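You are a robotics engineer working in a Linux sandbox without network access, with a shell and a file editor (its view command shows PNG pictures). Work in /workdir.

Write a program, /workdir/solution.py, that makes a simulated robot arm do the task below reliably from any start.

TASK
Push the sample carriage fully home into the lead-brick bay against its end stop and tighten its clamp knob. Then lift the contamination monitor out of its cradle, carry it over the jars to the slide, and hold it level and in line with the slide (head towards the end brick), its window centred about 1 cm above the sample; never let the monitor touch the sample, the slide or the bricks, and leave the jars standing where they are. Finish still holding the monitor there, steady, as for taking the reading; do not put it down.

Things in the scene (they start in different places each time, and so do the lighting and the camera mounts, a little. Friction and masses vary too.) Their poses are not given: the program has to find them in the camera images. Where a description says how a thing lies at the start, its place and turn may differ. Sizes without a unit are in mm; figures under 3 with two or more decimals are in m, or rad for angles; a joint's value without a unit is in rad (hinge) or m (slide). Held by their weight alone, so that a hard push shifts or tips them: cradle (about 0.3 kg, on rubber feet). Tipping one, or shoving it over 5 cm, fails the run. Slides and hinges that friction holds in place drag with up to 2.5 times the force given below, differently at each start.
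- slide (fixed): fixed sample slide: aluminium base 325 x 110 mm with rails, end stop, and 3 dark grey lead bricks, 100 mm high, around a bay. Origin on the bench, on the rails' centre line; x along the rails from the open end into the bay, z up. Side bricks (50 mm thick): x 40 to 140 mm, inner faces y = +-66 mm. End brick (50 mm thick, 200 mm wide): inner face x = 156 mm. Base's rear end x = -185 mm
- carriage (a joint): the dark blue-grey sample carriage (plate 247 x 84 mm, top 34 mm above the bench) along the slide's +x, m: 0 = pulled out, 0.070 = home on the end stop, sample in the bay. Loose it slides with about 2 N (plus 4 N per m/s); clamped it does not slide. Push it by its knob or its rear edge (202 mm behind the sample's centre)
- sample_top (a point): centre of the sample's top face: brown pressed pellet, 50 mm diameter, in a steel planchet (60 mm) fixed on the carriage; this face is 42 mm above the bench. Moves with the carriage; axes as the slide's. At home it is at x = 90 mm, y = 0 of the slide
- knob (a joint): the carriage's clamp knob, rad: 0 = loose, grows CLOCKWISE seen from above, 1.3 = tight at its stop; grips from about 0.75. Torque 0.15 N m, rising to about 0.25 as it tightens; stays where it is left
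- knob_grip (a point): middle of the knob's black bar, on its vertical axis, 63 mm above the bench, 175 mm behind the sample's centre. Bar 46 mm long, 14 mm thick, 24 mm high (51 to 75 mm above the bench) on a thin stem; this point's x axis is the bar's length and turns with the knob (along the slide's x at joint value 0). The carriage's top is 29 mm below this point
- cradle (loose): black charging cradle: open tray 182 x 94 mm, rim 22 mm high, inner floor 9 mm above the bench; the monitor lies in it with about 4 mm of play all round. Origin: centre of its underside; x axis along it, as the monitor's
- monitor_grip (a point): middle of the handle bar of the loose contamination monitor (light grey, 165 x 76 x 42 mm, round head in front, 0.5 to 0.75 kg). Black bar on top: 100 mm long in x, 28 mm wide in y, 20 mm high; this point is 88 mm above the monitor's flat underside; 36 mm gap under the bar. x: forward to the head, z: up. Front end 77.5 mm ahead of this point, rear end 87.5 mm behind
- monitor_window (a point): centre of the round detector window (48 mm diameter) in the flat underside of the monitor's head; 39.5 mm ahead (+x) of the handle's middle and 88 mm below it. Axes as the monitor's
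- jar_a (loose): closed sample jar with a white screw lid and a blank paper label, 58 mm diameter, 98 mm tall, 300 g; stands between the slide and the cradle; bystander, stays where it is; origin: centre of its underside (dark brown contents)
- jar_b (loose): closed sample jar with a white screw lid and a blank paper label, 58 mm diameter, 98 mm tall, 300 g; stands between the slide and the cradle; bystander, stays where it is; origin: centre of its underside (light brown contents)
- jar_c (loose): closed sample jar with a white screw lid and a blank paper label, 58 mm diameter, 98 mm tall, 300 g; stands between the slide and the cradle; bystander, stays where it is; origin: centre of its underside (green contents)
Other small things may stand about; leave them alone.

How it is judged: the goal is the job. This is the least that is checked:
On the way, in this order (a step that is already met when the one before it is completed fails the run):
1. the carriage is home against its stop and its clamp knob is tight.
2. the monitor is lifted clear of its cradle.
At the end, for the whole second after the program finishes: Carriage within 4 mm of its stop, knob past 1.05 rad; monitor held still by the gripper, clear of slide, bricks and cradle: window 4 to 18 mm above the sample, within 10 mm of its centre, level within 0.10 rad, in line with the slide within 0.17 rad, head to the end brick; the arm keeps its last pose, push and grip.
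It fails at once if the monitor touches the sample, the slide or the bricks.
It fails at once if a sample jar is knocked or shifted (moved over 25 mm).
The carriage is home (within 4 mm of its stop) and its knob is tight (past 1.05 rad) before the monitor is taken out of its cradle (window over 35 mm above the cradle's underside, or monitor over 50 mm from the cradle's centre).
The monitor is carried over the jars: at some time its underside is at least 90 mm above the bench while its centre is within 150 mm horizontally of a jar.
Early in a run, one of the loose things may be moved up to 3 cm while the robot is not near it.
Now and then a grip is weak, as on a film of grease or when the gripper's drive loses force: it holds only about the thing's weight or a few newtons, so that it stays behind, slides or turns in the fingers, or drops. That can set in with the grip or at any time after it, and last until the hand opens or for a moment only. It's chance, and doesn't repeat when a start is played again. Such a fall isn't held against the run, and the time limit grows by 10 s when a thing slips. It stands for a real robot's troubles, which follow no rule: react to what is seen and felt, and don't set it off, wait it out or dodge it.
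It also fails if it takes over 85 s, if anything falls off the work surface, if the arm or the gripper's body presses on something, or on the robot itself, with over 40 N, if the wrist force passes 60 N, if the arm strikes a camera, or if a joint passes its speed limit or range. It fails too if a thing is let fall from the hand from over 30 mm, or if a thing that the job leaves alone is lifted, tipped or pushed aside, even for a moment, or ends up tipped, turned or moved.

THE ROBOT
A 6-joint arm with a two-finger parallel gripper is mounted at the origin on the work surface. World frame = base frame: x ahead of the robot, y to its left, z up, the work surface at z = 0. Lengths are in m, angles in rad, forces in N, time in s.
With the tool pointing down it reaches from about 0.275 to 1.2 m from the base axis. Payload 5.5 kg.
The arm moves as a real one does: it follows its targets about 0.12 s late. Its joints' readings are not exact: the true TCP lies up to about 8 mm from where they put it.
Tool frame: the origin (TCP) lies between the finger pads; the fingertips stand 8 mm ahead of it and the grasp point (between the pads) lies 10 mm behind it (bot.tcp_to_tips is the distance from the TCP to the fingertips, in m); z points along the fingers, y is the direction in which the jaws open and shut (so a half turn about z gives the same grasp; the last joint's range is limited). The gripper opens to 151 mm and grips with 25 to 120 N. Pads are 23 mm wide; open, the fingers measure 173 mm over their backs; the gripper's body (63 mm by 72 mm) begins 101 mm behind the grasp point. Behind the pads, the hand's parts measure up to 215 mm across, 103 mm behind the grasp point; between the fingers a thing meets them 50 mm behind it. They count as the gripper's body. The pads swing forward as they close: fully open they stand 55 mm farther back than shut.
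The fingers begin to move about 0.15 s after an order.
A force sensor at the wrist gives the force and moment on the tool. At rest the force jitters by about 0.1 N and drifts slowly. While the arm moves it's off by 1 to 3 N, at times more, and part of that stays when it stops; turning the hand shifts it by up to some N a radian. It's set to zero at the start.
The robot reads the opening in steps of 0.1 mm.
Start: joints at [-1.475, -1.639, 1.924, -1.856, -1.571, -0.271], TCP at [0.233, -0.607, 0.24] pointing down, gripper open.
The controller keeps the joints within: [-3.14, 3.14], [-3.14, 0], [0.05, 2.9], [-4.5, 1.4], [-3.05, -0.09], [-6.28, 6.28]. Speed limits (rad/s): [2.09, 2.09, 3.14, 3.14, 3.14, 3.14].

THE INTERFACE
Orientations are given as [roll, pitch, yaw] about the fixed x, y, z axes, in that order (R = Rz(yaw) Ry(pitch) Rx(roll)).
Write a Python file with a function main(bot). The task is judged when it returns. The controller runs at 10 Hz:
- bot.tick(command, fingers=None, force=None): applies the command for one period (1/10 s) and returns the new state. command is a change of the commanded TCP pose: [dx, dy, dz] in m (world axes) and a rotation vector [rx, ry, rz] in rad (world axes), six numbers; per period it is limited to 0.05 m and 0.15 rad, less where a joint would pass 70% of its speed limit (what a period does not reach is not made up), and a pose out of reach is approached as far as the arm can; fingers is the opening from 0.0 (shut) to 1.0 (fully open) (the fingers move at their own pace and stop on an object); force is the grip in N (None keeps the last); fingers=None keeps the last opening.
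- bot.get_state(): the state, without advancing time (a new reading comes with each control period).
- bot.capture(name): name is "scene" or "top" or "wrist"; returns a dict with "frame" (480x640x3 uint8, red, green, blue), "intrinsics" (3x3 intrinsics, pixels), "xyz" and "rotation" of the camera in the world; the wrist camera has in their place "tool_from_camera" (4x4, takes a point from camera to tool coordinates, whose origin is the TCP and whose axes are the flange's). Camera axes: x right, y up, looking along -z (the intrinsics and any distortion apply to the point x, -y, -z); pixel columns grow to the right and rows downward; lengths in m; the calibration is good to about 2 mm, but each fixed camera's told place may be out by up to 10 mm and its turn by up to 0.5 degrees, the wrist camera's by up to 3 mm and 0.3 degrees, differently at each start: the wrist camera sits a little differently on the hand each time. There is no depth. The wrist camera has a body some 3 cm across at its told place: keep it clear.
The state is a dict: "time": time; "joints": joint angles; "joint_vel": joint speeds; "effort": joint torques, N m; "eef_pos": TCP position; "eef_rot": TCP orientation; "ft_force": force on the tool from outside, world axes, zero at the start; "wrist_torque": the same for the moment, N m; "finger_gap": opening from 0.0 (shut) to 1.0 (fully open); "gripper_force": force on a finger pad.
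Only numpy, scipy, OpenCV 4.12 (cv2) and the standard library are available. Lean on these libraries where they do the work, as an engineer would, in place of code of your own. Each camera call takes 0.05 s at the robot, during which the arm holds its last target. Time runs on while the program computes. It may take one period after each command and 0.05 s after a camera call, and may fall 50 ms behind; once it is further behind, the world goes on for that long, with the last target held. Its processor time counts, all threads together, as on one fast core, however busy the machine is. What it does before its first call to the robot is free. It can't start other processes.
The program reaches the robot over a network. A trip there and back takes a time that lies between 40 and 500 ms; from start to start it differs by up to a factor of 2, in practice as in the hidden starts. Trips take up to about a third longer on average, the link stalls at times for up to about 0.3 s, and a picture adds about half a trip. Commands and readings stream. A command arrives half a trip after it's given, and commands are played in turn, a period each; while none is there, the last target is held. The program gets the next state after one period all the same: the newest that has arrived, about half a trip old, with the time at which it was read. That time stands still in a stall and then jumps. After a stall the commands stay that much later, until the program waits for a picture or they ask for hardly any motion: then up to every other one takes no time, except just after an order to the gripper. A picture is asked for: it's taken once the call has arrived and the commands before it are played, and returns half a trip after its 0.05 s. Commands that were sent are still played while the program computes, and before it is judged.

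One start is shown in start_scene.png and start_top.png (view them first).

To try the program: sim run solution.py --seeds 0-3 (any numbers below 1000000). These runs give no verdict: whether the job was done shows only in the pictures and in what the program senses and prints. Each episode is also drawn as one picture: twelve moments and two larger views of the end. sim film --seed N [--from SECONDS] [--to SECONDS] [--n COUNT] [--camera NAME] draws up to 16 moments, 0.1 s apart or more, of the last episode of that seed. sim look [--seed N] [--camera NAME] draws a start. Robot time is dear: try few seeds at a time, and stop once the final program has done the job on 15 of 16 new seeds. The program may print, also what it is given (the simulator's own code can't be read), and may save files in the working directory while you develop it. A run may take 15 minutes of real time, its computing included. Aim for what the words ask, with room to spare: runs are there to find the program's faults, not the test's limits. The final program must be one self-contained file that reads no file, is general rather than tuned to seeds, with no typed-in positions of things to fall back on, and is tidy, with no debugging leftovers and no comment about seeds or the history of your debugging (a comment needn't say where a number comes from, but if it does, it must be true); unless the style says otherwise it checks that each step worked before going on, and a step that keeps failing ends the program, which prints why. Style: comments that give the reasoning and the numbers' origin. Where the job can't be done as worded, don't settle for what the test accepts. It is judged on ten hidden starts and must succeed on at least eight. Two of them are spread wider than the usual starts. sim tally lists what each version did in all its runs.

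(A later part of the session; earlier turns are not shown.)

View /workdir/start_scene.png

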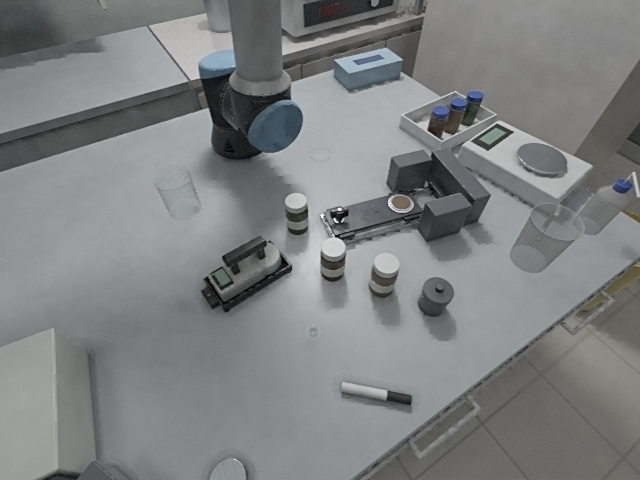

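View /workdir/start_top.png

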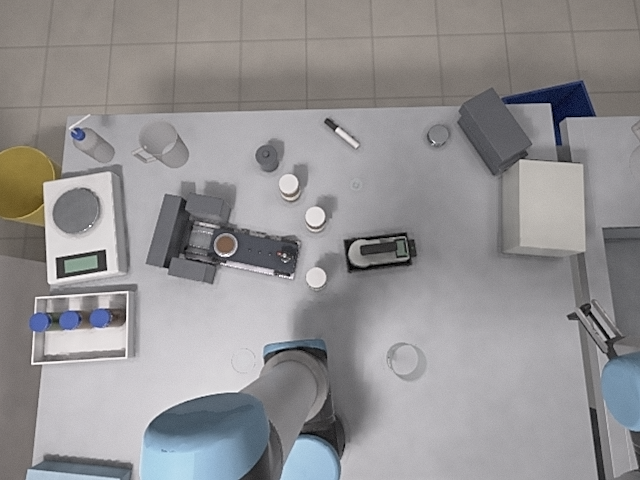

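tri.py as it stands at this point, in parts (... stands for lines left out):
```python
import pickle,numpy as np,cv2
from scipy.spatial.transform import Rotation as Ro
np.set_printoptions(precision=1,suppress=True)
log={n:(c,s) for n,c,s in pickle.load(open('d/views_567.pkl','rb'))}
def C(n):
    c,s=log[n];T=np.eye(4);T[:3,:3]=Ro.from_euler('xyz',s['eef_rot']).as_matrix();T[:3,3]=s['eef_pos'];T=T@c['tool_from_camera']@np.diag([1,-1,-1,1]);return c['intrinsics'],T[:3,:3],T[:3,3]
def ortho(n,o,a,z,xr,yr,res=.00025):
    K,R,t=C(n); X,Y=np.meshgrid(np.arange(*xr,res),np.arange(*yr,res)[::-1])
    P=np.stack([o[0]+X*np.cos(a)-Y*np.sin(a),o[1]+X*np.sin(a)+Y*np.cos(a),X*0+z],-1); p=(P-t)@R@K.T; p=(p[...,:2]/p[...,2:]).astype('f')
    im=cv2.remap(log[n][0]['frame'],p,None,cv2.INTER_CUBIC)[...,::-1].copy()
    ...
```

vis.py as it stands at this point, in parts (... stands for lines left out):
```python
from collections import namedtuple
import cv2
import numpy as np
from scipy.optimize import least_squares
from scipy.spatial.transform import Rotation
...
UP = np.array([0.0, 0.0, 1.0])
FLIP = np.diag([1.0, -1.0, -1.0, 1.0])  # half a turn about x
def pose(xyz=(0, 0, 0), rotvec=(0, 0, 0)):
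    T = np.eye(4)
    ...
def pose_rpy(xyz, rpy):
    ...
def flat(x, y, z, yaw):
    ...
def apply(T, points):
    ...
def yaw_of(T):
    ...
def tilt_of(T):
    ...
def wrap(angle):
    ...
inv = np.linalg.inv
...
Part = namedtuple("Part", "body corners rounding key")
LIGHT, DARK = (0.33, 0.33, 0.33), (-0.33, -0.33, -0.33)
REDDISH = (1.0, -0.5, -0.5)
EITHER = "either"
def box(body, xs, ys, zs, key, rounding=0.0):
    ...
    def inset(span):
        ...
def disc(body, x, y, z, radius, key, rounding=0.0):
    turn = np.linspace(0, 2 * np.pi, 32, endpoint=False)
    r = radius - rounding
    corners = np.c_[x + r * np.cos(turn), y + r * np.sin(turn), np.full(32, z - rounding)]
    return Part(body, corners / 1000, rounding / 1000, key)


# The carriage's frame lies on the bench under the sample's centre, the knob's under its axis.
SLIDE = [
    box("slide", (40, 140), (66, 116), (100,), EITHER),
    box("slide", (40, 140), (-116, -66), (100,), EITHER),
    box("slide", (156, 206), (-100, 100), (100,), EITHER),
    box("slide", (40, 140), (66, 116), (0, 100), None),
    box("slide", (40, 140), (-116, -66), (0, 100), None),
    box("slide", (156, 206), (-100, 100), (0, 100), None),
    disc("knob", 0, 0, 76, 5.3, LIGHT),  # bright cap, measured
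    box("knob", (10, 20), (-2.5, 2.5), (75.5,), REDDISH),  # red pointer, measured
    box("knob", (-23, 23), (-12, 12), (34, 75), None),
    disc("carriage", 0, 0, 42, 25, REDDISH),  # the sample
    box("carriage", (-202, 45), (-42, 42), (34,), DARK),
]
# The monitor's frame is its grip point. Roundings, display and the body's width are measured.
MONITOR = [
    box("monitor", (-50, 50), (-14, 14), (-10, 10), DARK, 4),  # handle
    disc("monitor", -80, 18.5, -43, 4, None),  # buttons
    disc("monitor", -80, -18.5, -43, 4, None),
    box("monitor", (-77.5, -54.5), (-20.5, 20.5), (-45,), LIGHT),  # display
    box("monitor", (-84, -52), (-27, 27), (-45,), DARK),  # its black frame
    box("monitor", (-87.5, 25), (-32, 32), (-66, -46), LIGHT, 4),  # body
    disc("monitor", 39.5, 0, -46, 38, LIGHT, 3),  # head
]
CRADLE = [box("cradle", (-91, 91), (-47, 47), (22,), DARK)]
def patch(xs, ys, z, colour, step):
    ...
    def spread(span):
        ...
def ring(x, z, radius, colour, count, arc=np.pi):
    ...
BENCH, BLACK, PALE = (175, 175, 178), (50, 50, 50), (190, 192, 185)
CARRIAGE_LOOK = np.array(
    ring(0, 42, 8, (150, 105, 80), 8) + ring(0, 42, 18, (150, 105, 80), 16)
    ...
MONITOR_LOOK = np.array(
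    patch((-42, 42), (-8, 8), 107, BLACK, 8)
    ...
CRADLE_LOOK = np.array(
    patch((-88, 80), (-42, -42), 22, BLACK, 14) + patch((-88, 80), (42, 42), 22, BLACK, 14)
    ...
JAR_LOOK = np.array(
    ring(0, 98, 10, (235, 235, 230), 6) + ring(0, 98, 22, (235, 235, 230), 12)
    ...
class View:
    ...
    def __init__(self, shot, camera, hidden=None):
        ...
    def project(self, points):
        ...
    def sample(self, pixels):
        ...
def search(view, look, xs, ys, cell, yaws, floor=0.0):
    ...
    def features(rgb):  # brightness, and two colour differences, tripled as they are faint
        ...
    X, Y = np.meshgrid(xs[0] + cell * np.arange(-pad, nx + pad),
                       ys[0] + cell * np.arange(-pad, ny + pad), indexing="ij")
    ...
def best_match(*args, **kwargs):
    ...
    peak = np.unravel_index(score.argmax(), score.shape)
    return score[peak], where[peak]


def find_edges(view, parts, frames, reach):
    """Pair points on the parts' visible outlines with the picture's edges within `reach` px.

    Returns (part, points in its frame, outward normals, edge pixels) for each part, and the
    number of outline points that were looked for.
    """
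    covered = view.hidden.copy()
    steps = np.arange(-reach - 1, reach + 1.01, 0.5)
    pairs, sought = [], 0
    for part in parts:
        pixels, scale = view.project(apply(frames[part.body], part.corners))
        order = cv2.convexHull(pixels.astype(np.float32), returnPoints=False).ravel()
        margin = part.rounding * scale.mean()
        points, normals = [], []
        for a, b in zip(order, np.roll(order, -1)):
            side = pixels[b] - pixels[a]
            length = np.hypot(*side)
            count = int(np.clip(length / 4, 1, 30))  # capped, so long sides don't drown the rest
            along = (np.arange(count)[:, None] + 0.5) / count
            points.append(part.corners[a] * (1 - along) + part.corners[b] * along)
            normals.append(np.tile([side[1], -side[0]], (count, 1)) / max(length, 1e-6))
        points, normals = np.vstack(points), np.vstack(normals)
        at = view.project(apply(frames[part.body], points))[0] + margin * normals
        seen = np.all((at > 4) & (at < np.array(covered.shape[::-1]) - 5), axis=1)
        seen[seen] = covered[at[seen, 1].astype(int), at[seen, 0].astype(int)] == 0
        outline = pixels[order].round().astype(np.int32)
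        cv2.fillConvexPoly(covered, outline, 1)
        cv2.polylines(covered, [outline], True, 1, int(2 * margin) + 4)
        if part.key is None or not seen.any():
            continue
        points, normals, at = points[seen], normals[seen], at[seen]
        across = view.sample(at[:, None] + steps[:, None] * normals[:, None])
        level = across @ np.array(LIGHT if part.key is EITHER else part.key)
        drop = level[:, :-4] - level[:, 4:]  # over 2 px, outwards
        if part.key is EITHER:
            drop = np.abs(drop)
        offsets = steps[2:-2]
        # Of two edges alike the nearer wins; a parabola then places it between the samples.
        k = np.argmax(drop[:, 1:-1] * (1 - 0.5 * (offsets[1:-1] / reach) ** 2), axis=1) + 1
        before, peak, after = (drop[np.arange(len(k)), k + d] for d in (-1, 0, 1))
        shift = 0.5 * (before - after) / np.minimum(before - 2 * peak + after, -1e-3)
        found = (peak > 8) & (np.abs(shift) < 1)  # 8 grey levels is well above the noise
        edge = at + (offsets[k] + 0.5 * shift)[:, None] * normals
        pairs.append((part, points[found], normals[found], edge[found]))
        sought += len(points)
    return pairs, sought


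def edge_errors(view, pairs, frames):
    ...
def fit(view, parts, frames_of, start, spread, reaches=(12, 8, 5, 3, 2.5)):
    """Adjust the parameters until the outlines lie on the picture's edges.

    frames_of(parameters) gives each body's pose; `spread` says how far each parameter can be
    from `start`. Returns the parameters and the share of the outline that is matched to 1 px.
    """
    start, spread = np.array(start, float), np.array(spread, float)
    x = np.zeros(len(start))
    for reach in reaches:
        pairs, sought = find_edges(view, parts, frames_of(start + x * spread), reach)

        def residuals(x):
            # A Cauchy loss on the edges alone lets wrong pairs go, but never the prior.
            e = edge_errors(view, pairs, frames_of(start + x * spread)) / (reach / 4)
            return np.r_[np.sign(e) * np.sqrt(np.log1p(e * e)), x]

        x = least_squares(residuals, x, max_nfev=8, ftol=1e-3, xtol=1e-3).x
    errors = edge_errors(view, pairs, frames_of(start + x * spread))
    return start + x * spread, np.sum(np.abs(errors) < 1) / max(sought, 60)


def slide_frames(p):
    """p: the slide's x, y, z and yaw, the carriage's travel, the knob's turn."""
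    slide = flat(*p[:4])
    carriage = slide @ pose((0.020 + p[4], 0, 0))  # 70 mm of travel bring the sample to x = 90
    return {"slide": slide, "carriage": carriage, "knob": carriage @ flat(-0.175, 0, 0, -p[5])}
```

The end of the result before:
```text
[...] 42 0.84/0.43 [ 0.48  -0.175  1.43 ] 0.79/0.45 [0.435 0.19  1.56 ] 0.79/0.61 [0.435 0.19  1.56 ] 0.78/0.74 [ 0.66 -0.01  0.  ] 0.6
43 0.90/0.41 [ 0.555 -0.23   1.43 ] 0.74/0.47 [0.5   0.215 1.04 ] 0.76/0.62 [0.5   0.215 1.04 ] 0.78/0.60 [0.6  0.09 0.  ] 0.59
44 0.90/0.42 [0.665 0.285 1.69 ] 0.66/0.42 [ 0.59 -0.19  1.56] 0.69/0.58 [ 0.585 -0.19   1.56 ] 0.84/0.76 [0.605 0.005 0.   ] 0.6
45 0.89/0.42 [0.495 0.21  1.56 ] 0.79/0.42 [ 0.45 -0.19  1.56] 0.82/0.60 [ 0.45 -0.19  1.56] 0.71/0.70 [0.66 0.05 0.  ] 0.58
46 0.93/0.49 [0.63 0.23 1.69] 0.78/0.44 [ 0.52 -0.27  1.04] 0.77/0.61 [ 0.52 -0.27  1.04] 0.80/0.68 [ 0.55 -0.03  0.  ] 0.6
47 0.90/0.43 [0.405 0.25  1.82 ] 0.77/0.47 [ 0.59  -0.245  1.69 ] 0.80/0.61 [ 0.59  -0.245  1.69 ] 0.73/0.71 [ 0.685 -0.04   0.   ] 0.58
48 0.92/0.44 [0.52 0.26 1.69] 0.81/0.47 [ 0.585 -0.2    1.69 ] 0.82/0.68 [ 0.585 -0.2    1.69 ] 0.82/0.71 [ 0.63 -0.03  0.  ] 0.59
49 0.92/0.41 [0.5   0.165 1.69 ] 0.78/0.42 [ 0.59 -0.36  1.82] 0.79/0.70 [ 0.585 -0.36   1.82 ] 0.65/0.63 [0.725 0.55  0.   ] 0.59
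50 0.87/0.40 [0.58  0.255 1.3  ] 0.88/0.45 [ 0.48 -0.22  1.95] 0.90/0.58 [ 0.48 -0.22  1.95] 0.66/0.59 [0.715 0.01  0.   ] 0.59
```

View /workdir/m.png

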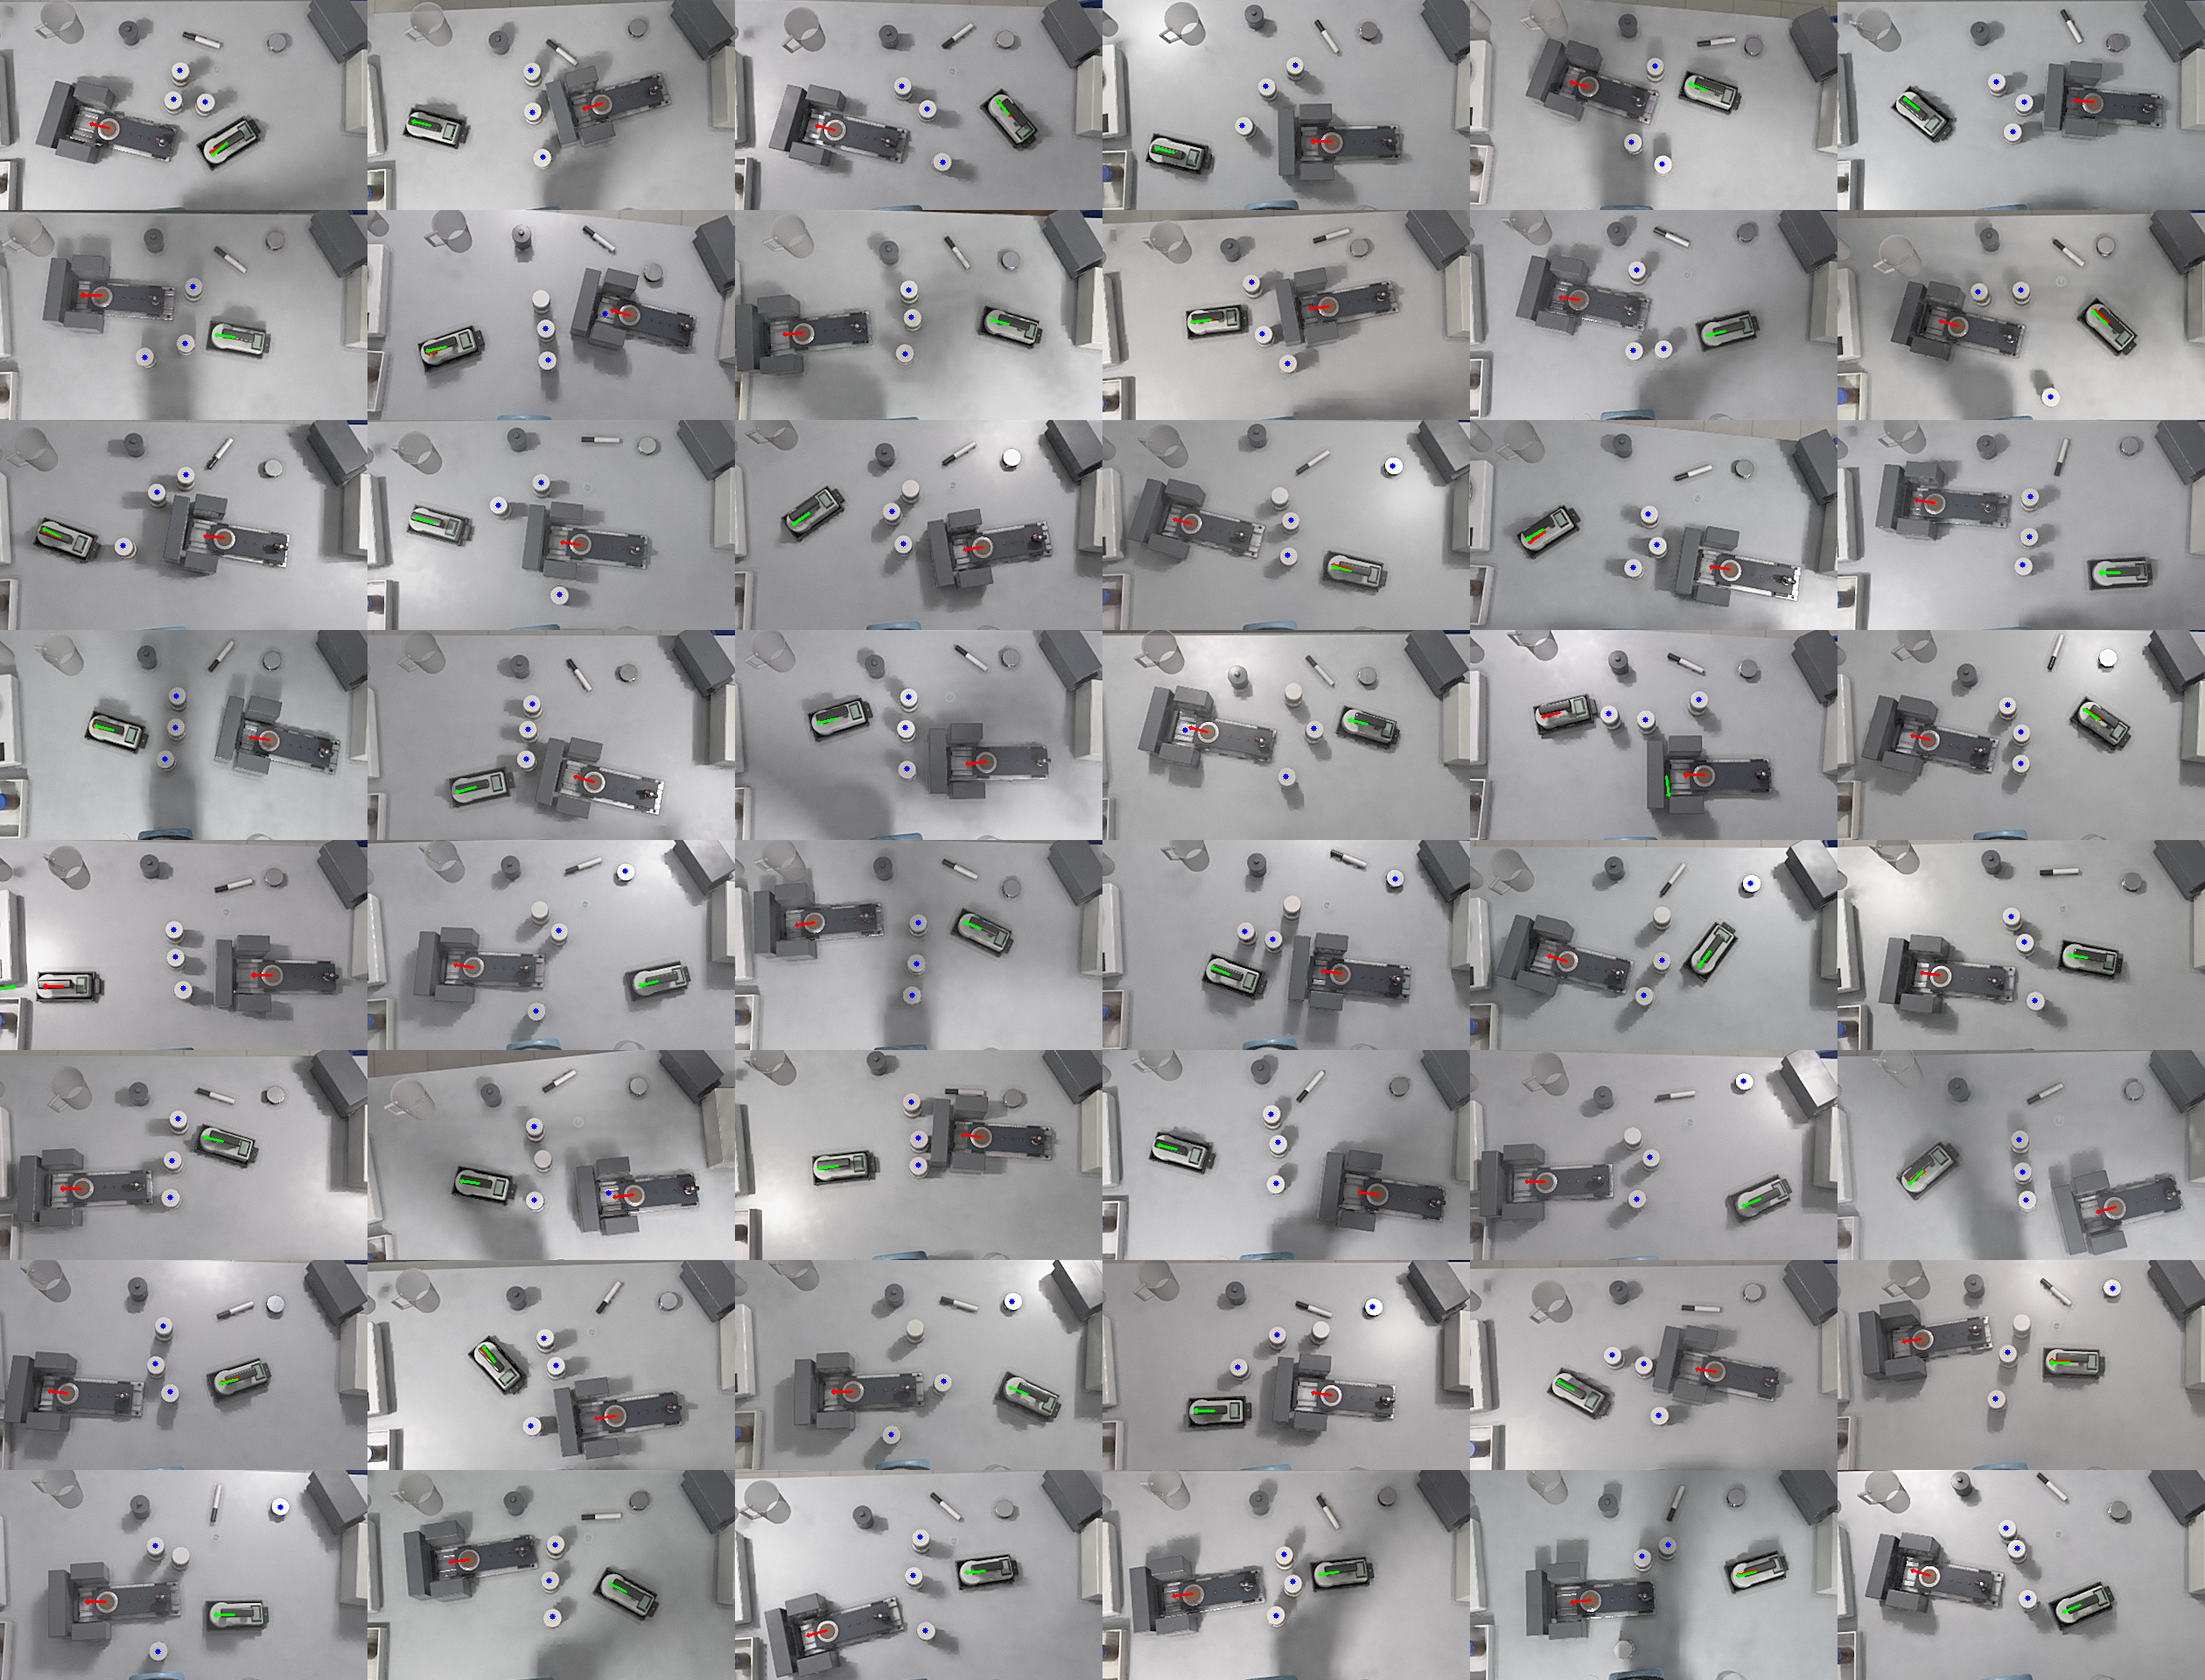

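```bash
cd /workdir; cat > dev.py <<'E'
import cv2,numpy as np
def overlay(M,v,parts,frames,f=2,reach=2.5):
    im=cv2.resize(v.image.astype(np.uint8)[...,::-1],None,fx=f,fy=f,interpolation=cv2.INTER_CUBIC)
    cs,_=cv2.findContours(cv2.resize(v.hidden,None,fx=f,fy=f),cv2.RETR_LIST,1); cv2.drawContours(im,cs,-1,(255,0,0),1)
    pairs,s=M.find_edges(v,parts,frames,reach)
    for pr in pairs:
        e=M.edge_errors(v,[pr],frames)
        for p,n,x in zip(pr[3],pr[2],e):
            q=((p+n*x+.5)*f-.5).round().astype(int); cv2.circle(im,q,1,(0,255,0) if abs(x)<1 else (0,0,255),-1)
    return im,[f'{np.median(M.edge_errors(v,[pr],frames)):.2f}({len(pr[1])})' if len(pr[1]) else '-' for pr in pairs]
E
cat > t2.py <<'E'
from vis import *
import vis,dev,pickle,time
np.set_printoptions(precision=4,suppress=True,linewidth=160)
ims=[]
for n,c,s in pickle.load(open('d/views_567.pkl','rb'))[2:]:
    T=pose_rpy(s['eef_pos'],s['eef_rot']); v=View(c,T@c['tool_from_camera']); v.hidden[290 if s['finger_gap']>.9 else 250:]=1
    t=time.process_time()
    if n[0]=='s':
        sc,w=best_match(v,CARRIAGE_LOOK,(.53,.61),(-.22,-.14),.002,1.8+np.arange(-.2,.2,.02))
        if n in('s2','s5'): w=np.array([.573,-.19,1.77])
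        F=flat(w[0],w[1],0,w[2])@pose((-.03,0,0))
        p,q=fit(v,SLIDE,slide_frames,[F[0,3],F[1,3],0,w[2],.01,0],[.02,.02,.005,.05,.02,.3]); fr=slide_frames(p); parts=SLIDE
        print(fr['knob'][:3,3])
    else:
        sc,w=best_match(v,MONITOR_LOOK,(.47,.57),(.3,.4),.002,1.3+np.arange(-.4,.4,.04))
        f=lambda p:{'monitor':flat(*p[:4]),'cradle':flat(p[4],p[5],p[6],p[7])}; parts=MONITOR+CRADLE
        p,q=fit(v,parts,f,[w[0],w[1],.097,w[2],w[0]-.002,w[1]-.005,0,w[2]],[.005,.005,.005,.05]*2,(6,4,3,2.5)); fr=f(p)
    im,r=dev.overlay(vis,v,parts,fr,1); ims.append(im)
    print(n,round(sc,2),w,p,round(q,2),round(time.process_time()-t,2),r)
cv2.imwrite('m.png',np.vstack([np.hstack(ims[i:i+3]) for i in range(0,9,3)]))
E
python3 t2.py
```

View /workdir/m.png

```text
[ 0.6135 -0.3678 -0.0009]
s1 0.98 [ 0.574 -0.196  1.76 ] [ 0.5848 -0.2371 -0.0009  1.7872  0.0212  0.0751] 0.79 0.12 ['0.13(38)', '0.94(37)', '0.23(32)', '0.20(8)', '0.13(29)', '-0.10(57)']
[ 0.6128 -0.3682  0.0006]
s2 0.86 [ 0.573 -0.19   1.77 ] [ 0.58   -0.2231  0.0006  1.7928  0.0062  0.0802] 0.88 0.09 ['0.33(31)', '0.53(8)', '-0.09(39)']
[ 0.609  -0.3686 -0.001 ]
s3 0.97 [ 0.57  -0.196  1.74 ] [ 0.5767 -0.222  -0.001   1.7882  0.0049  0.0708] 0.53 0.09 ['-0.22(26)', '0.17(38)', '0.72(25)', '0.13(32)', '0.16(8)', '0.06(28)', '0.02(71)']
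[ 0.6097 -0.373  -0.0033]
s4 0.97 [ 0.57  -0.202  1.78 ] [ 0.5778 -0.2286 -0.0033  1.7885  0.0071  0.    ] 0.68 0.07 ['0.04(62)', '0.00(59)', '-0.01(29)', '-0.26(53)']
[ 0.6053 -0.3572 -0.0005]
s5 0.77 [ 0.573 -0.19   1.77 ] [ 0.5751 -0.2178 -0.0005  1.7835  0.0124 -0.0498] 0.43 0.08 ['0.32(19)', '-', '0.08(29)']
m1 0.76 [0.526 0.35  1.26 ] [0.5256 0.3552 0.0961 1.2676 0.5242 0.3469 0.     1.2729] 0.72 0.07 ['0.39(72)', '-0.09(17)', '-0.20(30)', '-1.29(50)', '-0.00(42)', '-0.01(82)']
m2 0.84 [0.528 0.358 1.26 ] [0.5274 0.3594 0.0957 1.2615 0.5277 0.356  0.0008 1.2726] 0.76 0.07 ['0.61(73)', '-0.04(23)', '-0.18(40)', '-0.88(49)', '-0.13(41)', '0.03(95)']
m3 0.88 [0.534 0.358 1.3  ] [0.5317 0.3575 0.0952 1.2691 0.5315 0.3537 0.0007 1.2732] 0.67 0.07 ['0.56(73)', '0.01(40)', '-0.31(56)', '-1.41(63)', '-0.10(41)', '0.04(103)']
m4 0.79 [0.532 0.36  1.34 ] [ 0.5314  0.3577  0.1002  1.2635  0.5308  0.3526 -0.0002  1.2748] 0.68 0.07 ['0.28(39)', '0.38(41)', '0.20(58)', '-1.20(68)', '-0.14(2)', '-0.02(68)']
```

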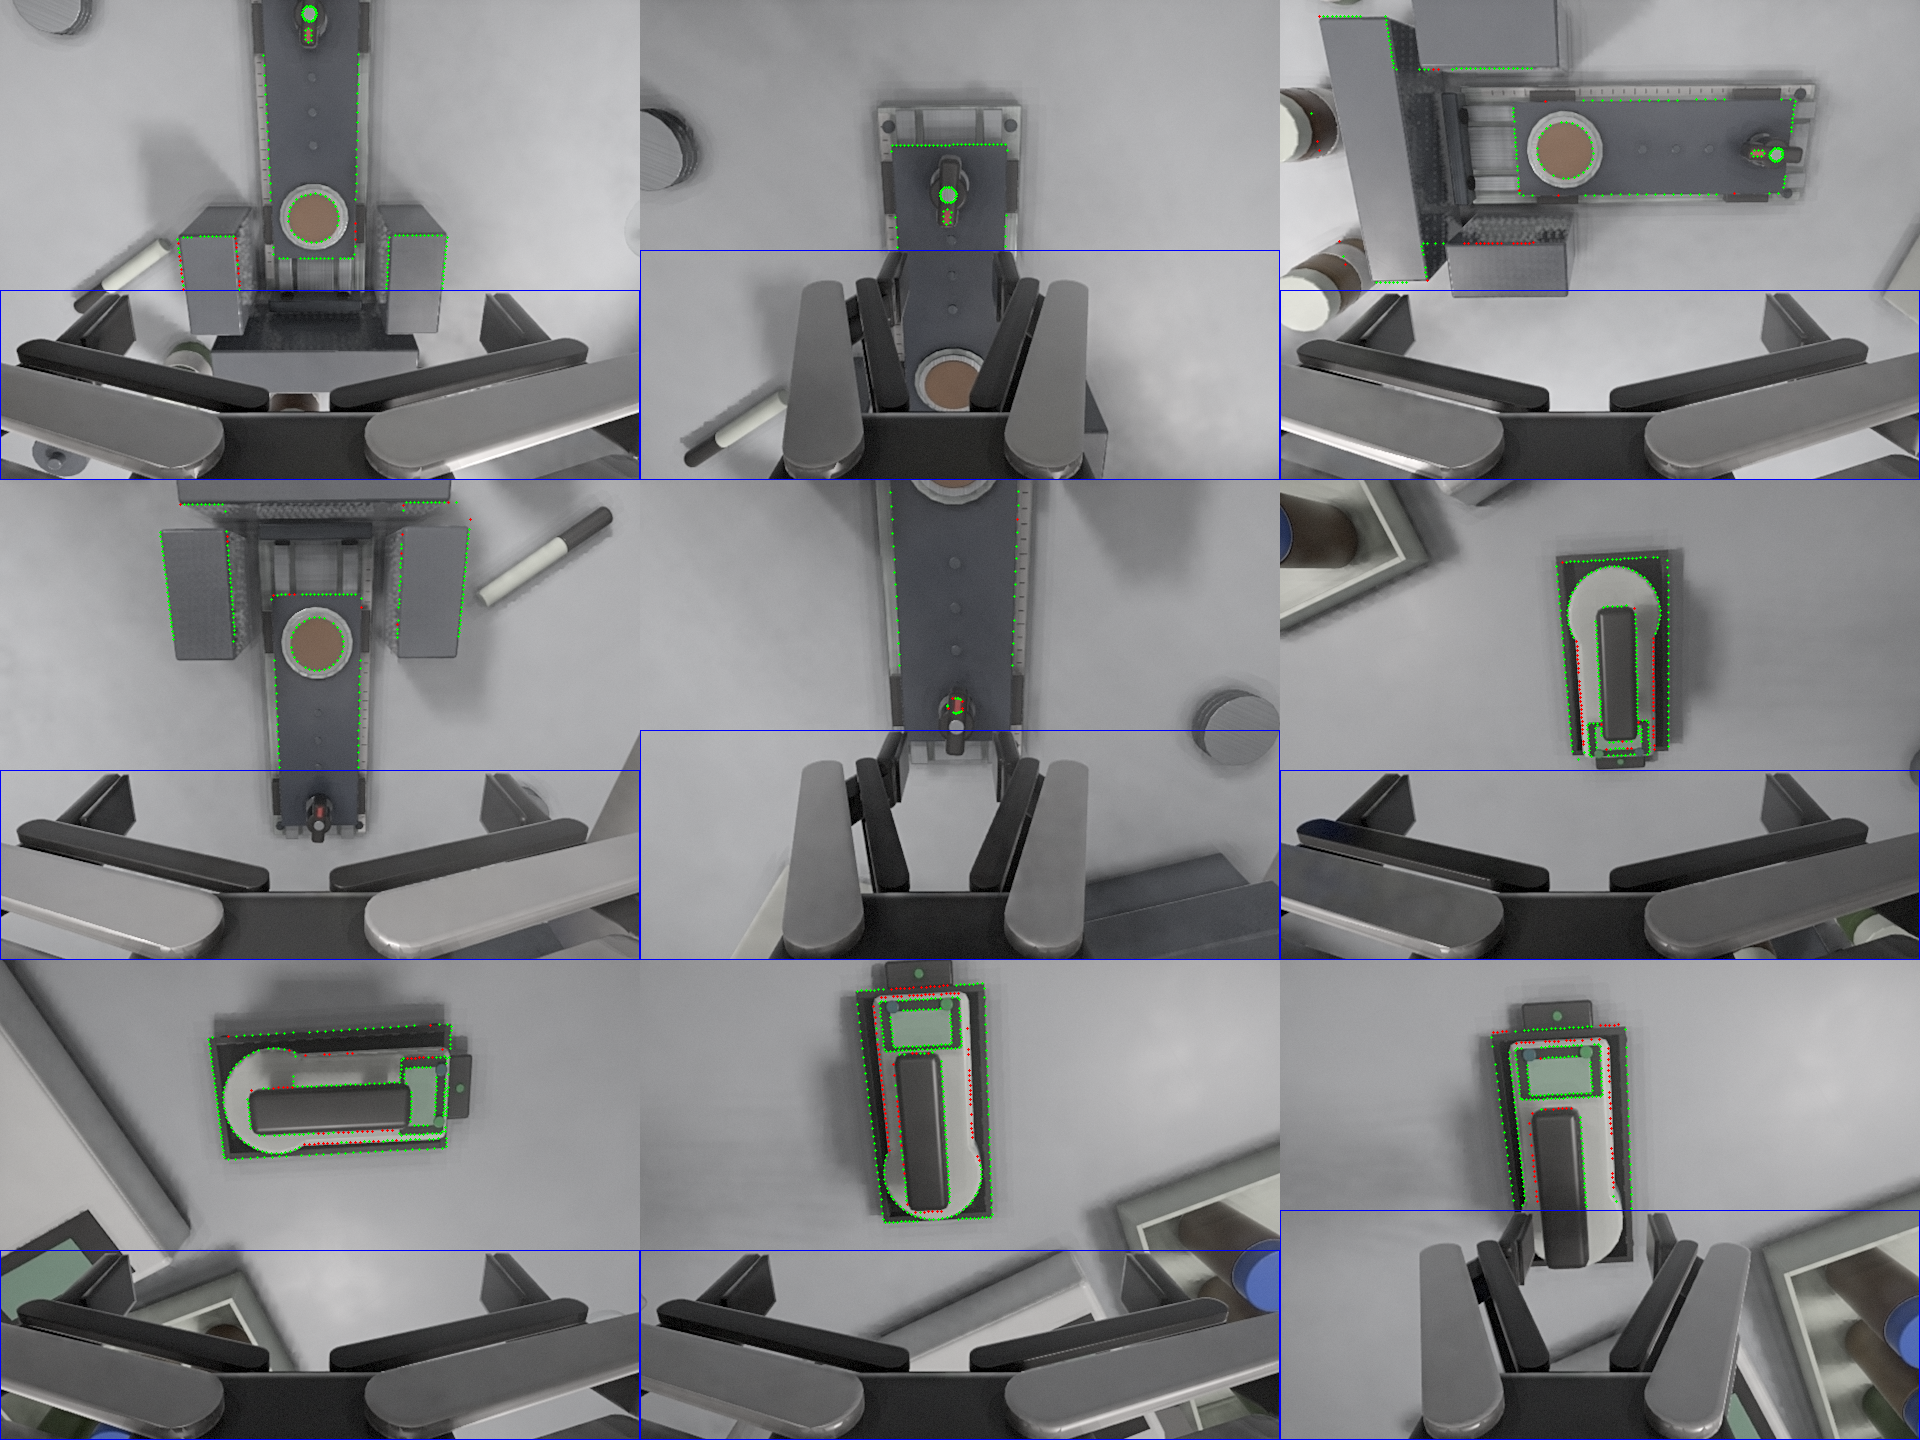

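```bash
cd /workdir; python3 - <<'E'
s=open('vis.py').read()
s=s.replace('(-87.5, 25), (-32, 32)','(-87.5, 25), (-33, 33)')
s=s.replace('''    Returns (part, points in its frame, outward normals, edge pixels) for each part, and the
    number of outline points that were looked for.''','''    Returns (part, points in its frame, outward normals, edge pixels) for each part, and the
    contrast met at every outline point that was looked for.''')
s=s.replace("pairs, sought = [], 0","pairs, contrasts = [], []").replace("        sought += len(points)\n    return pairs, sought","        contrasts.extend(peak)\n    return pairs, np.array(contrasts)")
s=s.replace("pairs, sought = find_edges","pairs, contrasts = find_edges").replace("max(sought, 60)","max(len(contrasts), 60)")
s=s.replace('''def slide_frames''','''def scan(view, parts, frames_of, candidates):
    """The candidate parameters whose outlines meet the most contrast: a start for fit()."""
    def contrast(p):
        return np.clip(find_edges(view, parts, frames_of(p), 3)[1], 0, 40).sum()
    return np.array(max(candidates, key=contrast))


def slide_frames''')
open('vis.py','w').write(s)
E
cat > ctl.py <<'E'


# ---------------------------------------------------------------- the arm

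FULL_GAP = 0.151


class Failure(Exception):
    """A step cannot be completed."""


class Lost(Exception):
    """The monitor is no longer in the hand."""


def hand_down(xyz, yaw):
    """The tool pointing down, with the camera on the side that `yaw` points to."""
    return flat(*xyz, yaw) @ FLIP


def raised(T, z):
    T = T.copy()
    T[2, 3] = z
    return T


def difference(a, b):
    """The shift and the rotation vector, in world axes, that lead from pose a to pose b."""
    return b[:3, 3] - a[:3, 3], Rotation.from_matrix(b[:3, :3] @ a[:3, :3].T).as_rotvec()


def hand_outline(gap):
    """Convex solids (tool frame) that cover the hand as the wrist camera sees it."""
    tip = 0.008 - 0.055 * (gap / FULL_GAP) ** 2.5  # the pads swing back as they open
    inner = gap / 2 - 0.002
    solids = [[(x, y, z) for x in (-0.04, 0.036) for y in (-0.12, 0.12) for z in (-0.13, -0.105)]]
    for side in (-1, 1):
        pad = [(x, side * (inner + y), z) for x in (-0.014, 0.014)
               for y, z in ((0, tip), (0.014, tip), (0, tip - 0.04), (0.025, tip - 0.04))]
        knuckle = [(x, side * (inner + y), tip - 0.028) for x in (-0.02, 0.024) for y in (0, 0.04)]
        root = [(x, side * y, -0.11) for x in (-0.02, 0.024) for y in (0.002, 0.06)]
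        solids += [pad, knuckle + root]
    return [np.array(solid) for solid in solids]


class Arm:
    """Keeps the commanded pose, since tick() only takes changes of it."""

    def __init__(self, bot):
        self.bot = bot
        self.state = bot.get_state()
        self.target = self.pose
        self.camera_error = np.zeros(3)  # of the wrist camera's told place, tool axes
        self.holding = False

    @property
    def pose(self):
        return pose_rpy(self.state["eef_pos"], self.state["eef_rot"])

    @property
    def gap(self):
        return self.state["finger_gap"] * FULL_GAP

    @property
    def force(self):
        return np.array(self.state["ft_force"])

    @property
    def still(self):
        return np.abs(self.state["joint_vel"]).max() < 0.012  # the readings' noise is 0.004

    def step(self, target=None, **fingers):
        target = self.target if target is None else target
        self.state = self.bot.tick(np.concatenate(difference(self.target, target)), **fingers)
        self.target = target
        if self.holding and self.gap < 0.015:  # the handle is 28 mm wide
            self.holding = False
            raise Lost

    def move(self, goal, speed=0.35, accel=0.9, limit=20.0, gap=None):
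        """Go straight to `goal`. Stops and returns False if the force changes by `limit`."""
        start, before = self.target, self.force
        shift, turn = difference(start, goal)
        # A radian counts as 0.28 m: at full speed the hand turns 1.25 of the 1.5 rad/s allowed.
        way = max(np.linalg.norm(shift), 0.28 * np.linalg.norm(turn))
        # The speed rises and falls as a half sine, with peaks of 1.57 way/T and 4.93 way/T^2.
        ticks = int(10 * max(1.57 * way / speed, np.sqrt(4.93 * way / accel))) + 1
        for share in (1 - np.cos(np.pi * np.arange(1, ticks + 1) / ticks)) / 2:
            target = pose(rotvec=share * turn) @ start
            target[:3, 3] = start[:3, 3] + share * shift
            self.step(target, fingers=None if gap is None else gap / FULL_GAP)
            if np.linalg.norm(self.force - before) > limit:
                self.step(self.pose)  # take back the commands that are still on their way
                return False
        return True

    def go(self, goal, **how):
        """A move on which nothing should be touched."""
        if not self.move(goal, **how):
            raise Failure("the hand met something in its way")

    def travel(self, goal, gap=None):
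        """To `goal` by a way that stays at least as high as a viewing pose."""
        if self.target[2, 3] < LOOK_HEIGHT - 0.001:
            self.go(raised(self.target, LOOK_HEIGHT))
        # The shortest turn is taken unless it would wind the last joint up too far.
        turn = wrap(yaw_of(goal) - yaw_of(self.target))
        if abs(self.state["joints"][5] - turn) > 4.5:
            self.go(self.target @ pose(rotvec=(0, 0, np.sign(turn) * (np.pi - abs(turn) / 2))))
        self.go(goal, gap=gap)

    def settle(self):
        """Wait until the readings show the arm at rest on its target."""
        for _ in range(15):
            self.step()
            shift, turn = difference(self.pose, self.target)
            if self.still and np.linalg.norm(shift) < 0.001 and np.linalg.norm(turn) < 0.004:
                return
        if self.still and np.linalg.norm(self.force) < 15:
            self.target = self.pose  # free, yet short of the target: a command was cut

    def rest_force(self):
        """The force once the arm is at rest, averaged against the jitter."""
        self.settle()
        readings = [self.force]
        for _ in range(2):
            self.step()
            readings.append(self.force)
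        return np.mean(readings, 0)

    def fingers(self, gap, force=None):
        """Set the fingers and wait until they have arrived or stopped on something."""
        self.step(fingers=gap / FULL_GAP, force=force)
        first = last = self.gap
        for _ in range(25):
            stamp = self.state["time"]
            self.step()
            stopped = self.state["time"] > stamp and abs(self.gap - last) < 0.0003
            if abs(self.gap - gap) < 0.002 or (stopped and abs(self.gap - first) > 0.002):
                return
            last = self.gap

    def wrist_view(self):
        self.settle()
        shot = self.bot.capture("wrist")
        self.state = self.bot.get_state()
        camera = self.pose @ pose(-self.camera_error) @ shot["tool_from_camera"]
        return View(shot, camera, [apply(self.pose, s) for s in hand_outline(self.gap)])

    def top_view(self):
        shot = self.bot.capture("top")
        return View(shot, pose_rpy(shot["xyz"], shot["rotation"]))


# ---------------------------------------------------------------- the job

LOOK_HEIGHT = 0.20  # of the TCP; the fingertips then pass 9 cm above bricks and jars
BENCH_X, BENCH_Y = (0.25, 0.85), (-0.55, 0.55)  # the part of the bench that is searched
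ALL_YAWS = np.linspace(-np.pi, np.pi, 48, endpoint=False)
HOME, TIGHT = 0.070, 1.3
KNOB_GAP, HANDLE_GAP = 0.042, 0.056  # 14 mm of room for each finger
GOOD_FIT = 0.55
CRADLED = 0.097  # height of the monitor's grip point in the cradle
CARRY = 0.130 + 0.088  # the same when carried: its underside is 3 cm above jars and bricks
READING_GAP = 0.0105
# The tool in the monitor's frame: camera over the display, which it then tracks in the hand.
GRASP = pose((0.0, 0, -0.016), (0, np.pi, 0))


def near(centre, reach):
    return (centre[0] - reach, centre[0] + reach), (centre[1] - reach, centre[1] + reach)


def peaks(score, where, count, apart):
    """The best `count` places of a search that lie at least `apart` from one another."""
    score, found = score.copy(), []
    for _ in range(count):
        best = np.unravel_index(score.argmax(), score.shape)
        found.append(where[best])
        score[np.linalg.norm(where[..., :2] - where[best][:2], axis=2) < apart] = -1
    return found


class Job:
    def __init__(self, bot):
        self.arm = Arm(bot)
        self.parked = self.arm.target  # from here the arm hides nothing from the top camera
        self.slide = None  # parameters as in slide_frames()
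        self.held = None  # the monitor's pose in the tool frame

    def say(self, text):
        print(f"{self.arm.state['time']:5.1f} s  {text}")

    def run(self):
        top = self.arm.top_view()
        score, carriage = best_match(top, CARRIAGE_LOOK, BENCH_X, BENCH_Y, 0.005, ALL_YAWS)
        if score < 0.6:
            raise Failure("the carriage is not to be seen")
        cradled = np.vstack([MONITOR_LOOK, CRADLE_LOOK])
        places = peaks(*search(top, cradled, BENCH_X, BENCH_Y, 0.005, ALL_YAWS), 3, 0.1)
        self.survey_slide(carriage)
        self.clamp_carriage()
        monitor = self.find_monitor(places)
        self.pick(monitor)
        self.carry()
        self.present()

    # ---- the slide

    def measure_slide(self, view, carriage):
        """Slide parameters from a wrist picture, given the carriage's rough (x, y, yaw)."""
        _, (x, y, yaw) = best_match(view, CARRIAGE_LOOK, *near(carriage, 0.05), 0.002,
                                    carriage[2] + np.arange(-0.2, 0.21, 0.02))

        def with_travel(travel, turn):  # the carriage stays where it is seen, the slide shifts
            return [*apply(flat(x, y, 0, yaw), (-0.020 - travel, 0, 0)), yaw, travel, turn]

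        p = scan(view, SLIDE, slide_frames, [with_travel(t, 0) for t in np.arange(0, 0.073, 0.004)])
        spread = [0.01, 0.01, 0.005, 0.03, 0.01, 0.2]
        p, _ = fit(view, SLIDE, slide_frames, p, spread, (8, 5, 3))
        p = scan(view, SLIDE, slide_frames, [[*p[:5], a] for a in np.arange(0, 1.4, 0.13)])
        p, quality = fit(view, SLIDE, slide_frames, p, spread, (3, 2.5))
        self.say(f"slide {p.round(4)} {quality:.2f}")
        if quality < GOOD_FIT:
            raise Failure("the slide does not match its model")
        return p

    def look_at_slide(self, carriage, side):
        """Look across the slide, which then lies along the picture's long side."""
        spot = apply(flat(*carriage[:2], 0, carriage[2]), (-0.025, -0.045 * side, 0.25))
        self.arm.travel(hand_down(spot, carriage[2] + side * np.pi / 2), gap=FULL_GAP)
        return self.measure_slide(self.arm.wrist_view(), carriage)

    def carriage_place(self):
        return [*slide_frames(self.slide)["carriage"][:2, 3], self.slide[3]]

    def survey_slide(self, carriage):
        """Measure the slide twice, with the hand turned in between, and calibrate the camera.

        An error in the camera's place turns with the hand while the slide stays, so the two
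        results give both. Turning the knob needs its axis to about a millimetre.
        """
        arm = self.arm
        self.slide = self.look_at_slide(carriage, 1)
        first, first_axes = slide_frames(self.slide)["knob"], arm.pose[:2, :2]
        arm.go(hand_down(apply(first, (0.035, 0, 0.16)), self.slide[3] + np.pi))
        view = arm.wrist_view()
        self.slide, quality = fit(view, SLIDE, slide_frames, self.slide,
                                  [0.005, 0.005, 0.003, 0.01, 0.001, 0.1], (10, 6, 3, 2.5))
        self.say(f"slide {self.slide.round(4)} {quality:.2f}")
        second, axes = slide_frames(self.slide)["knob"], arm.pose[:2, :2]
        error = np.linalg.solve(first_axes - axes, (first - second)[:2, 3])
        self.say(f"camera {error.round(4)}")
        if quality < GOOD_FIT or np.linalg.norm(error) > 0.01:
            raise Failure("two views of the slide disagree")
        arm.camera_error[:2] = error
        self.slide[:2] -= axes @ error

    def clamp_carriage(self):
        for _ in range(3):
            self.work_knob()
            self.slide = self.look_at_slide(self.carriage_place(), 1)
            travel, turn = self.slide[4:]
            self.say(f"carriage at {travel * 1000:.1f} mm, knob at {turn:.2f} rad")
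            if travel > HOME - 0.002 and turn > TIGHT - 0.12:
                return
        raise Failure("the carriage is not home and clamped")

    def work_knob(self):
        """Take the knob, push the carriage home with it, tighten it and let go."""
        arm = self.arm
        yaw, travel, turn = self.slide[3:]
        ahead = np.array([np.cos(yaw), np.sin(yaw), 0])
        grasp = hand_down(apply(slide_frames(self.slide)["knob"], (0, 0, 0.064)), yaw - turn + np.pi)
        arm.go(raised(grasp, 0.12), gap=KNOB_GAP)
        arm.fingers(KNOB_GAP)
        arm.go(grasp, speed=0.08, limit=12)
        zero = arm.rest_force()
        arm.fingers(0, force=30)
        self.say(f"gap {arm.gap:.4f} force {(arm.rest_force() - zero).round(1)}")
        arm.move(pose(ahead * (HOME - travel - 0.002)) @ arm.target, speed=0.05, limit=20)
        arm.settle()
        for _ in range(25):
            arm.step(pose(ahead * 0.0003) @ arm.target)
            if (zero - arm.force) @ ahead > 14:
                break
        self.say(f"pushed, force {(arm.rest_force() - zero).round(1)}")
        arm.move(arm.target @ pose(rotvec=(0, 0, TIGHT - turn - 0.05)), speed=0.2, limit=25)
        arm.settle()
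        for _ in range(12):
            arm.step(arm.target @ pose(rotvec=(0, 0, 0.01)))
            if abs(arm.state["wrist_torque"][2]) > 0.8:
                break
        self.say(f"turned, force {(arm.rest_force() - zero).round(1)}")
        arm.fingers(KNOB_GAP)
        self.slide[4:] = HOME, TIGHT

    # ---- the monitor

    def find_monitor(self, places):
        arm = self.arm
        for place in places:
            arm.travel(hand_down(apply(flat(*place[:2], 0, place[2]), (0.02, 0, LOOK_HEIGHT)),
                                 place[2] + np.pi), gap=FULL_GAP)
            view = arm.wrist_view()
            _, (x, y, yaw) = best_match(view, MONITOR_LOOK, *near(place, 0.06), 0.002,
                                        place[2] + np.arange(-0.5, 0.51, 0.04))
            monitor, quality = self.fit_monitor(view, flat(x, y, CRADLED, yaw),
                                                [0.005, 0.005, 0.005, 0.003, 0.003, 0.05])
            self.say(f"monitor {monitor[:3, 3].round(4)} {yaw_of(monitor):.3f} {quality:.2f}")
            if quality > GOOD_FIT:
                return monitor
        raise Failure("the monitor is not to be seen")

    @staticmethod
    def fit_monitor(view, guess, spread, reaches=(8, 5, 3, 2.5)):
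        def frames(p):
            return {"monitor": guess @ pose(p[:3], p[3:])}
        p, quality = fit(view, MONITOR, frames, np.zeros(6), spread, reaches)
        return frames(p)["monitor"], quality

    def look_at_held(self):
        view = self.arm.wrist_view()
        monitor, quality = self.fit_monitor(view, self.arm.pose @ self.held,
                                            [0.005, 0.002, 0.005, 0.005, 0.1, 0.02])
        self.held = inv(self.arm.pose) @ monitor
        d = GRASP @ self.held
        self.say(f"held {d[:3, 3].round(4)} {Rotation.from_matrix(d[:3, :3]).as_rotvec().round(3)} {quality:.2f} z {monitor[2, 3]:.4f} F {self.arm.force.round(1)} M {self.arm.state['wrist_torque'].round(3)}")
        return view

    def pick(self, monitor):
        arm = self.arm
        grasp = monitor @ GRASP
        arm.go(grasp @ pose((0, 0, -0.055)), gap=HANDLE_GAP)
        arm.fingers(HANDLE_GAP)
        arm.go(grasp, speed=0.1, limit=12)
        zero = arm.rest_force()
        self.say(f"F {zero.round(1)} M {arm.state['wrist_torque'].round(3)}")
        arm.fingers(0, force=80)
        self.say(f"gap {arm.gap:.4f}")
        self.held = inv(GRASP)
        arm.holding = True
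        self.look_at_held()
        arm.go(pose(0.025 * UP) @ arm.target, speed=0.08, accel=0.3, limit=30)
        self.look_at_held()

    def over_sample(self, gap):
        """The tool's pose that puts the window `gap` above the sample, level and in line."""
        monitor = slide_frames(self.slide)["carriage"] @ pose((-0.0395, 0, 0.042 + gap + 0.088))
        return monitor @ inv(self.held)

    def carry(self):
        arm = self.arm
        goal = self.over_sample(CARRY - 0.088 - 0.042)
        arm.go(raised(arm.target, goal[2, 3]), speed=0.2, accel=0.5)
        arm.go(goal, speed=0.3, accel=0.5)

    def present(self):
        for gap in (0.03, READING_GAP, None):
            view = self.look_at_held()
            monitor = self.arm.pose @ self.held
            parts = [part._replace(key=None) for part in MONITOR] + SLIDE
            p, q = fit(view, parts, lambda p: {**slide_frames(p), "monitor": monitor}, self.slide,
                       [0.003, 0.003, 0.003, 0.01, 0.0005, 0.02], (5, 3, 2.5))
            self.say(f"slide {p.round(4)} {q:.2f}")
            if gap:
                self.arm.go(self.over_sample(gap), speed=0.08, accel=0.3)


def main(bot):
    try:
        Job(bot).run()
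    except Failure as reason:
        print("Stopped:", reason)
E
cat > wrap.py <<'E'


import pickle, os
np.set_printoptions(suppress=True, linewidth=200)
_main = main
class Rec:
    def __init__(s, bot): s.b=bot; s.caps=[]; s.ticks=[]; s.tcp_to_tips=bot.tcp_to_tips
    def get_state(s): return s.b.get_state()
    def tick(s,c,**k):
        st=s.b.tick(c,**k); s.ticks.append((np.array(c),k,st)); return st
    def capture(s,n):
        c=s.b.capture(n); s.caps.append((n,c,s.b.get_state())); return c
def main(bot):
    r=Rec(bot)
    try: _main(r)
    finally:
        r.capture('scene')
        k=len(os.listdir('/workdir/runs')); pickle.dump((r.caps,r.ticks),open(f'/workdir/runs/{k}.pkl','wb')); print('log',k)
E
mkdir -p runs; cat vis.py ctl.py > solution.py; cat solution.py wrap.py > devrun.py; sim run devrun.py --seeds 0
```

```text
seed 0: stopped at 19.60 s: the force at the wrist passed 60 N (19.6 s, 0.5 s of it while the program computed)
  peaks (forces smoothed over 0.04 s; joint_speed as a share of its limit): {'wrist_N': 60.11, 'joint_speed': 0.53}
  printed:
      4.7 s  slide [ 0.497   0.1729 -0.0022  1.3234  0.0001  0.1833] 0.75
      7.3 s  slide [ 0.4942  0.1736 -0.0003  1.3203  0.0001  0.1294] 0.60
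      7.3 s  camera [-0.0017  0.0017]
     12.1 s  gap 0.0127 force [-29.9   7.   34. ]
     18.6 s  pushed, force [-32.8 -11.1  33.8]
seed 0 drawn, picture: /workdir/pics/film_4_0.png
1 run
```

View /workdir/pics/film_4_0.png

```bash
cd /workdir; ls runs; sim film --seed 0 --from 9 --to 19.5 --n 8 --camera wrist
```

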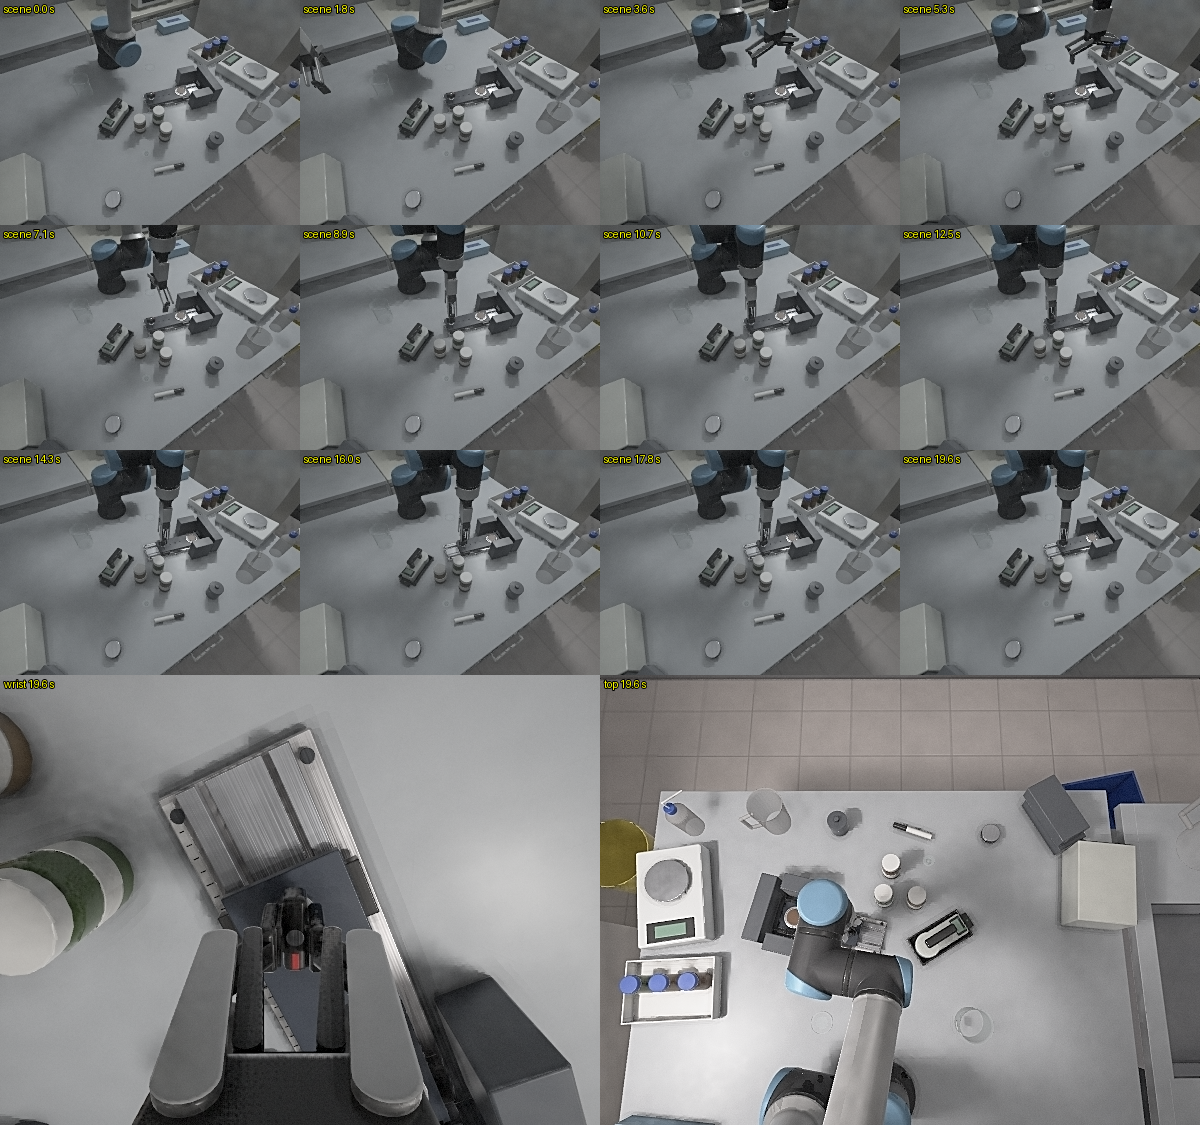

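```text
picture: /workdir/pics/part_0_0.png
```

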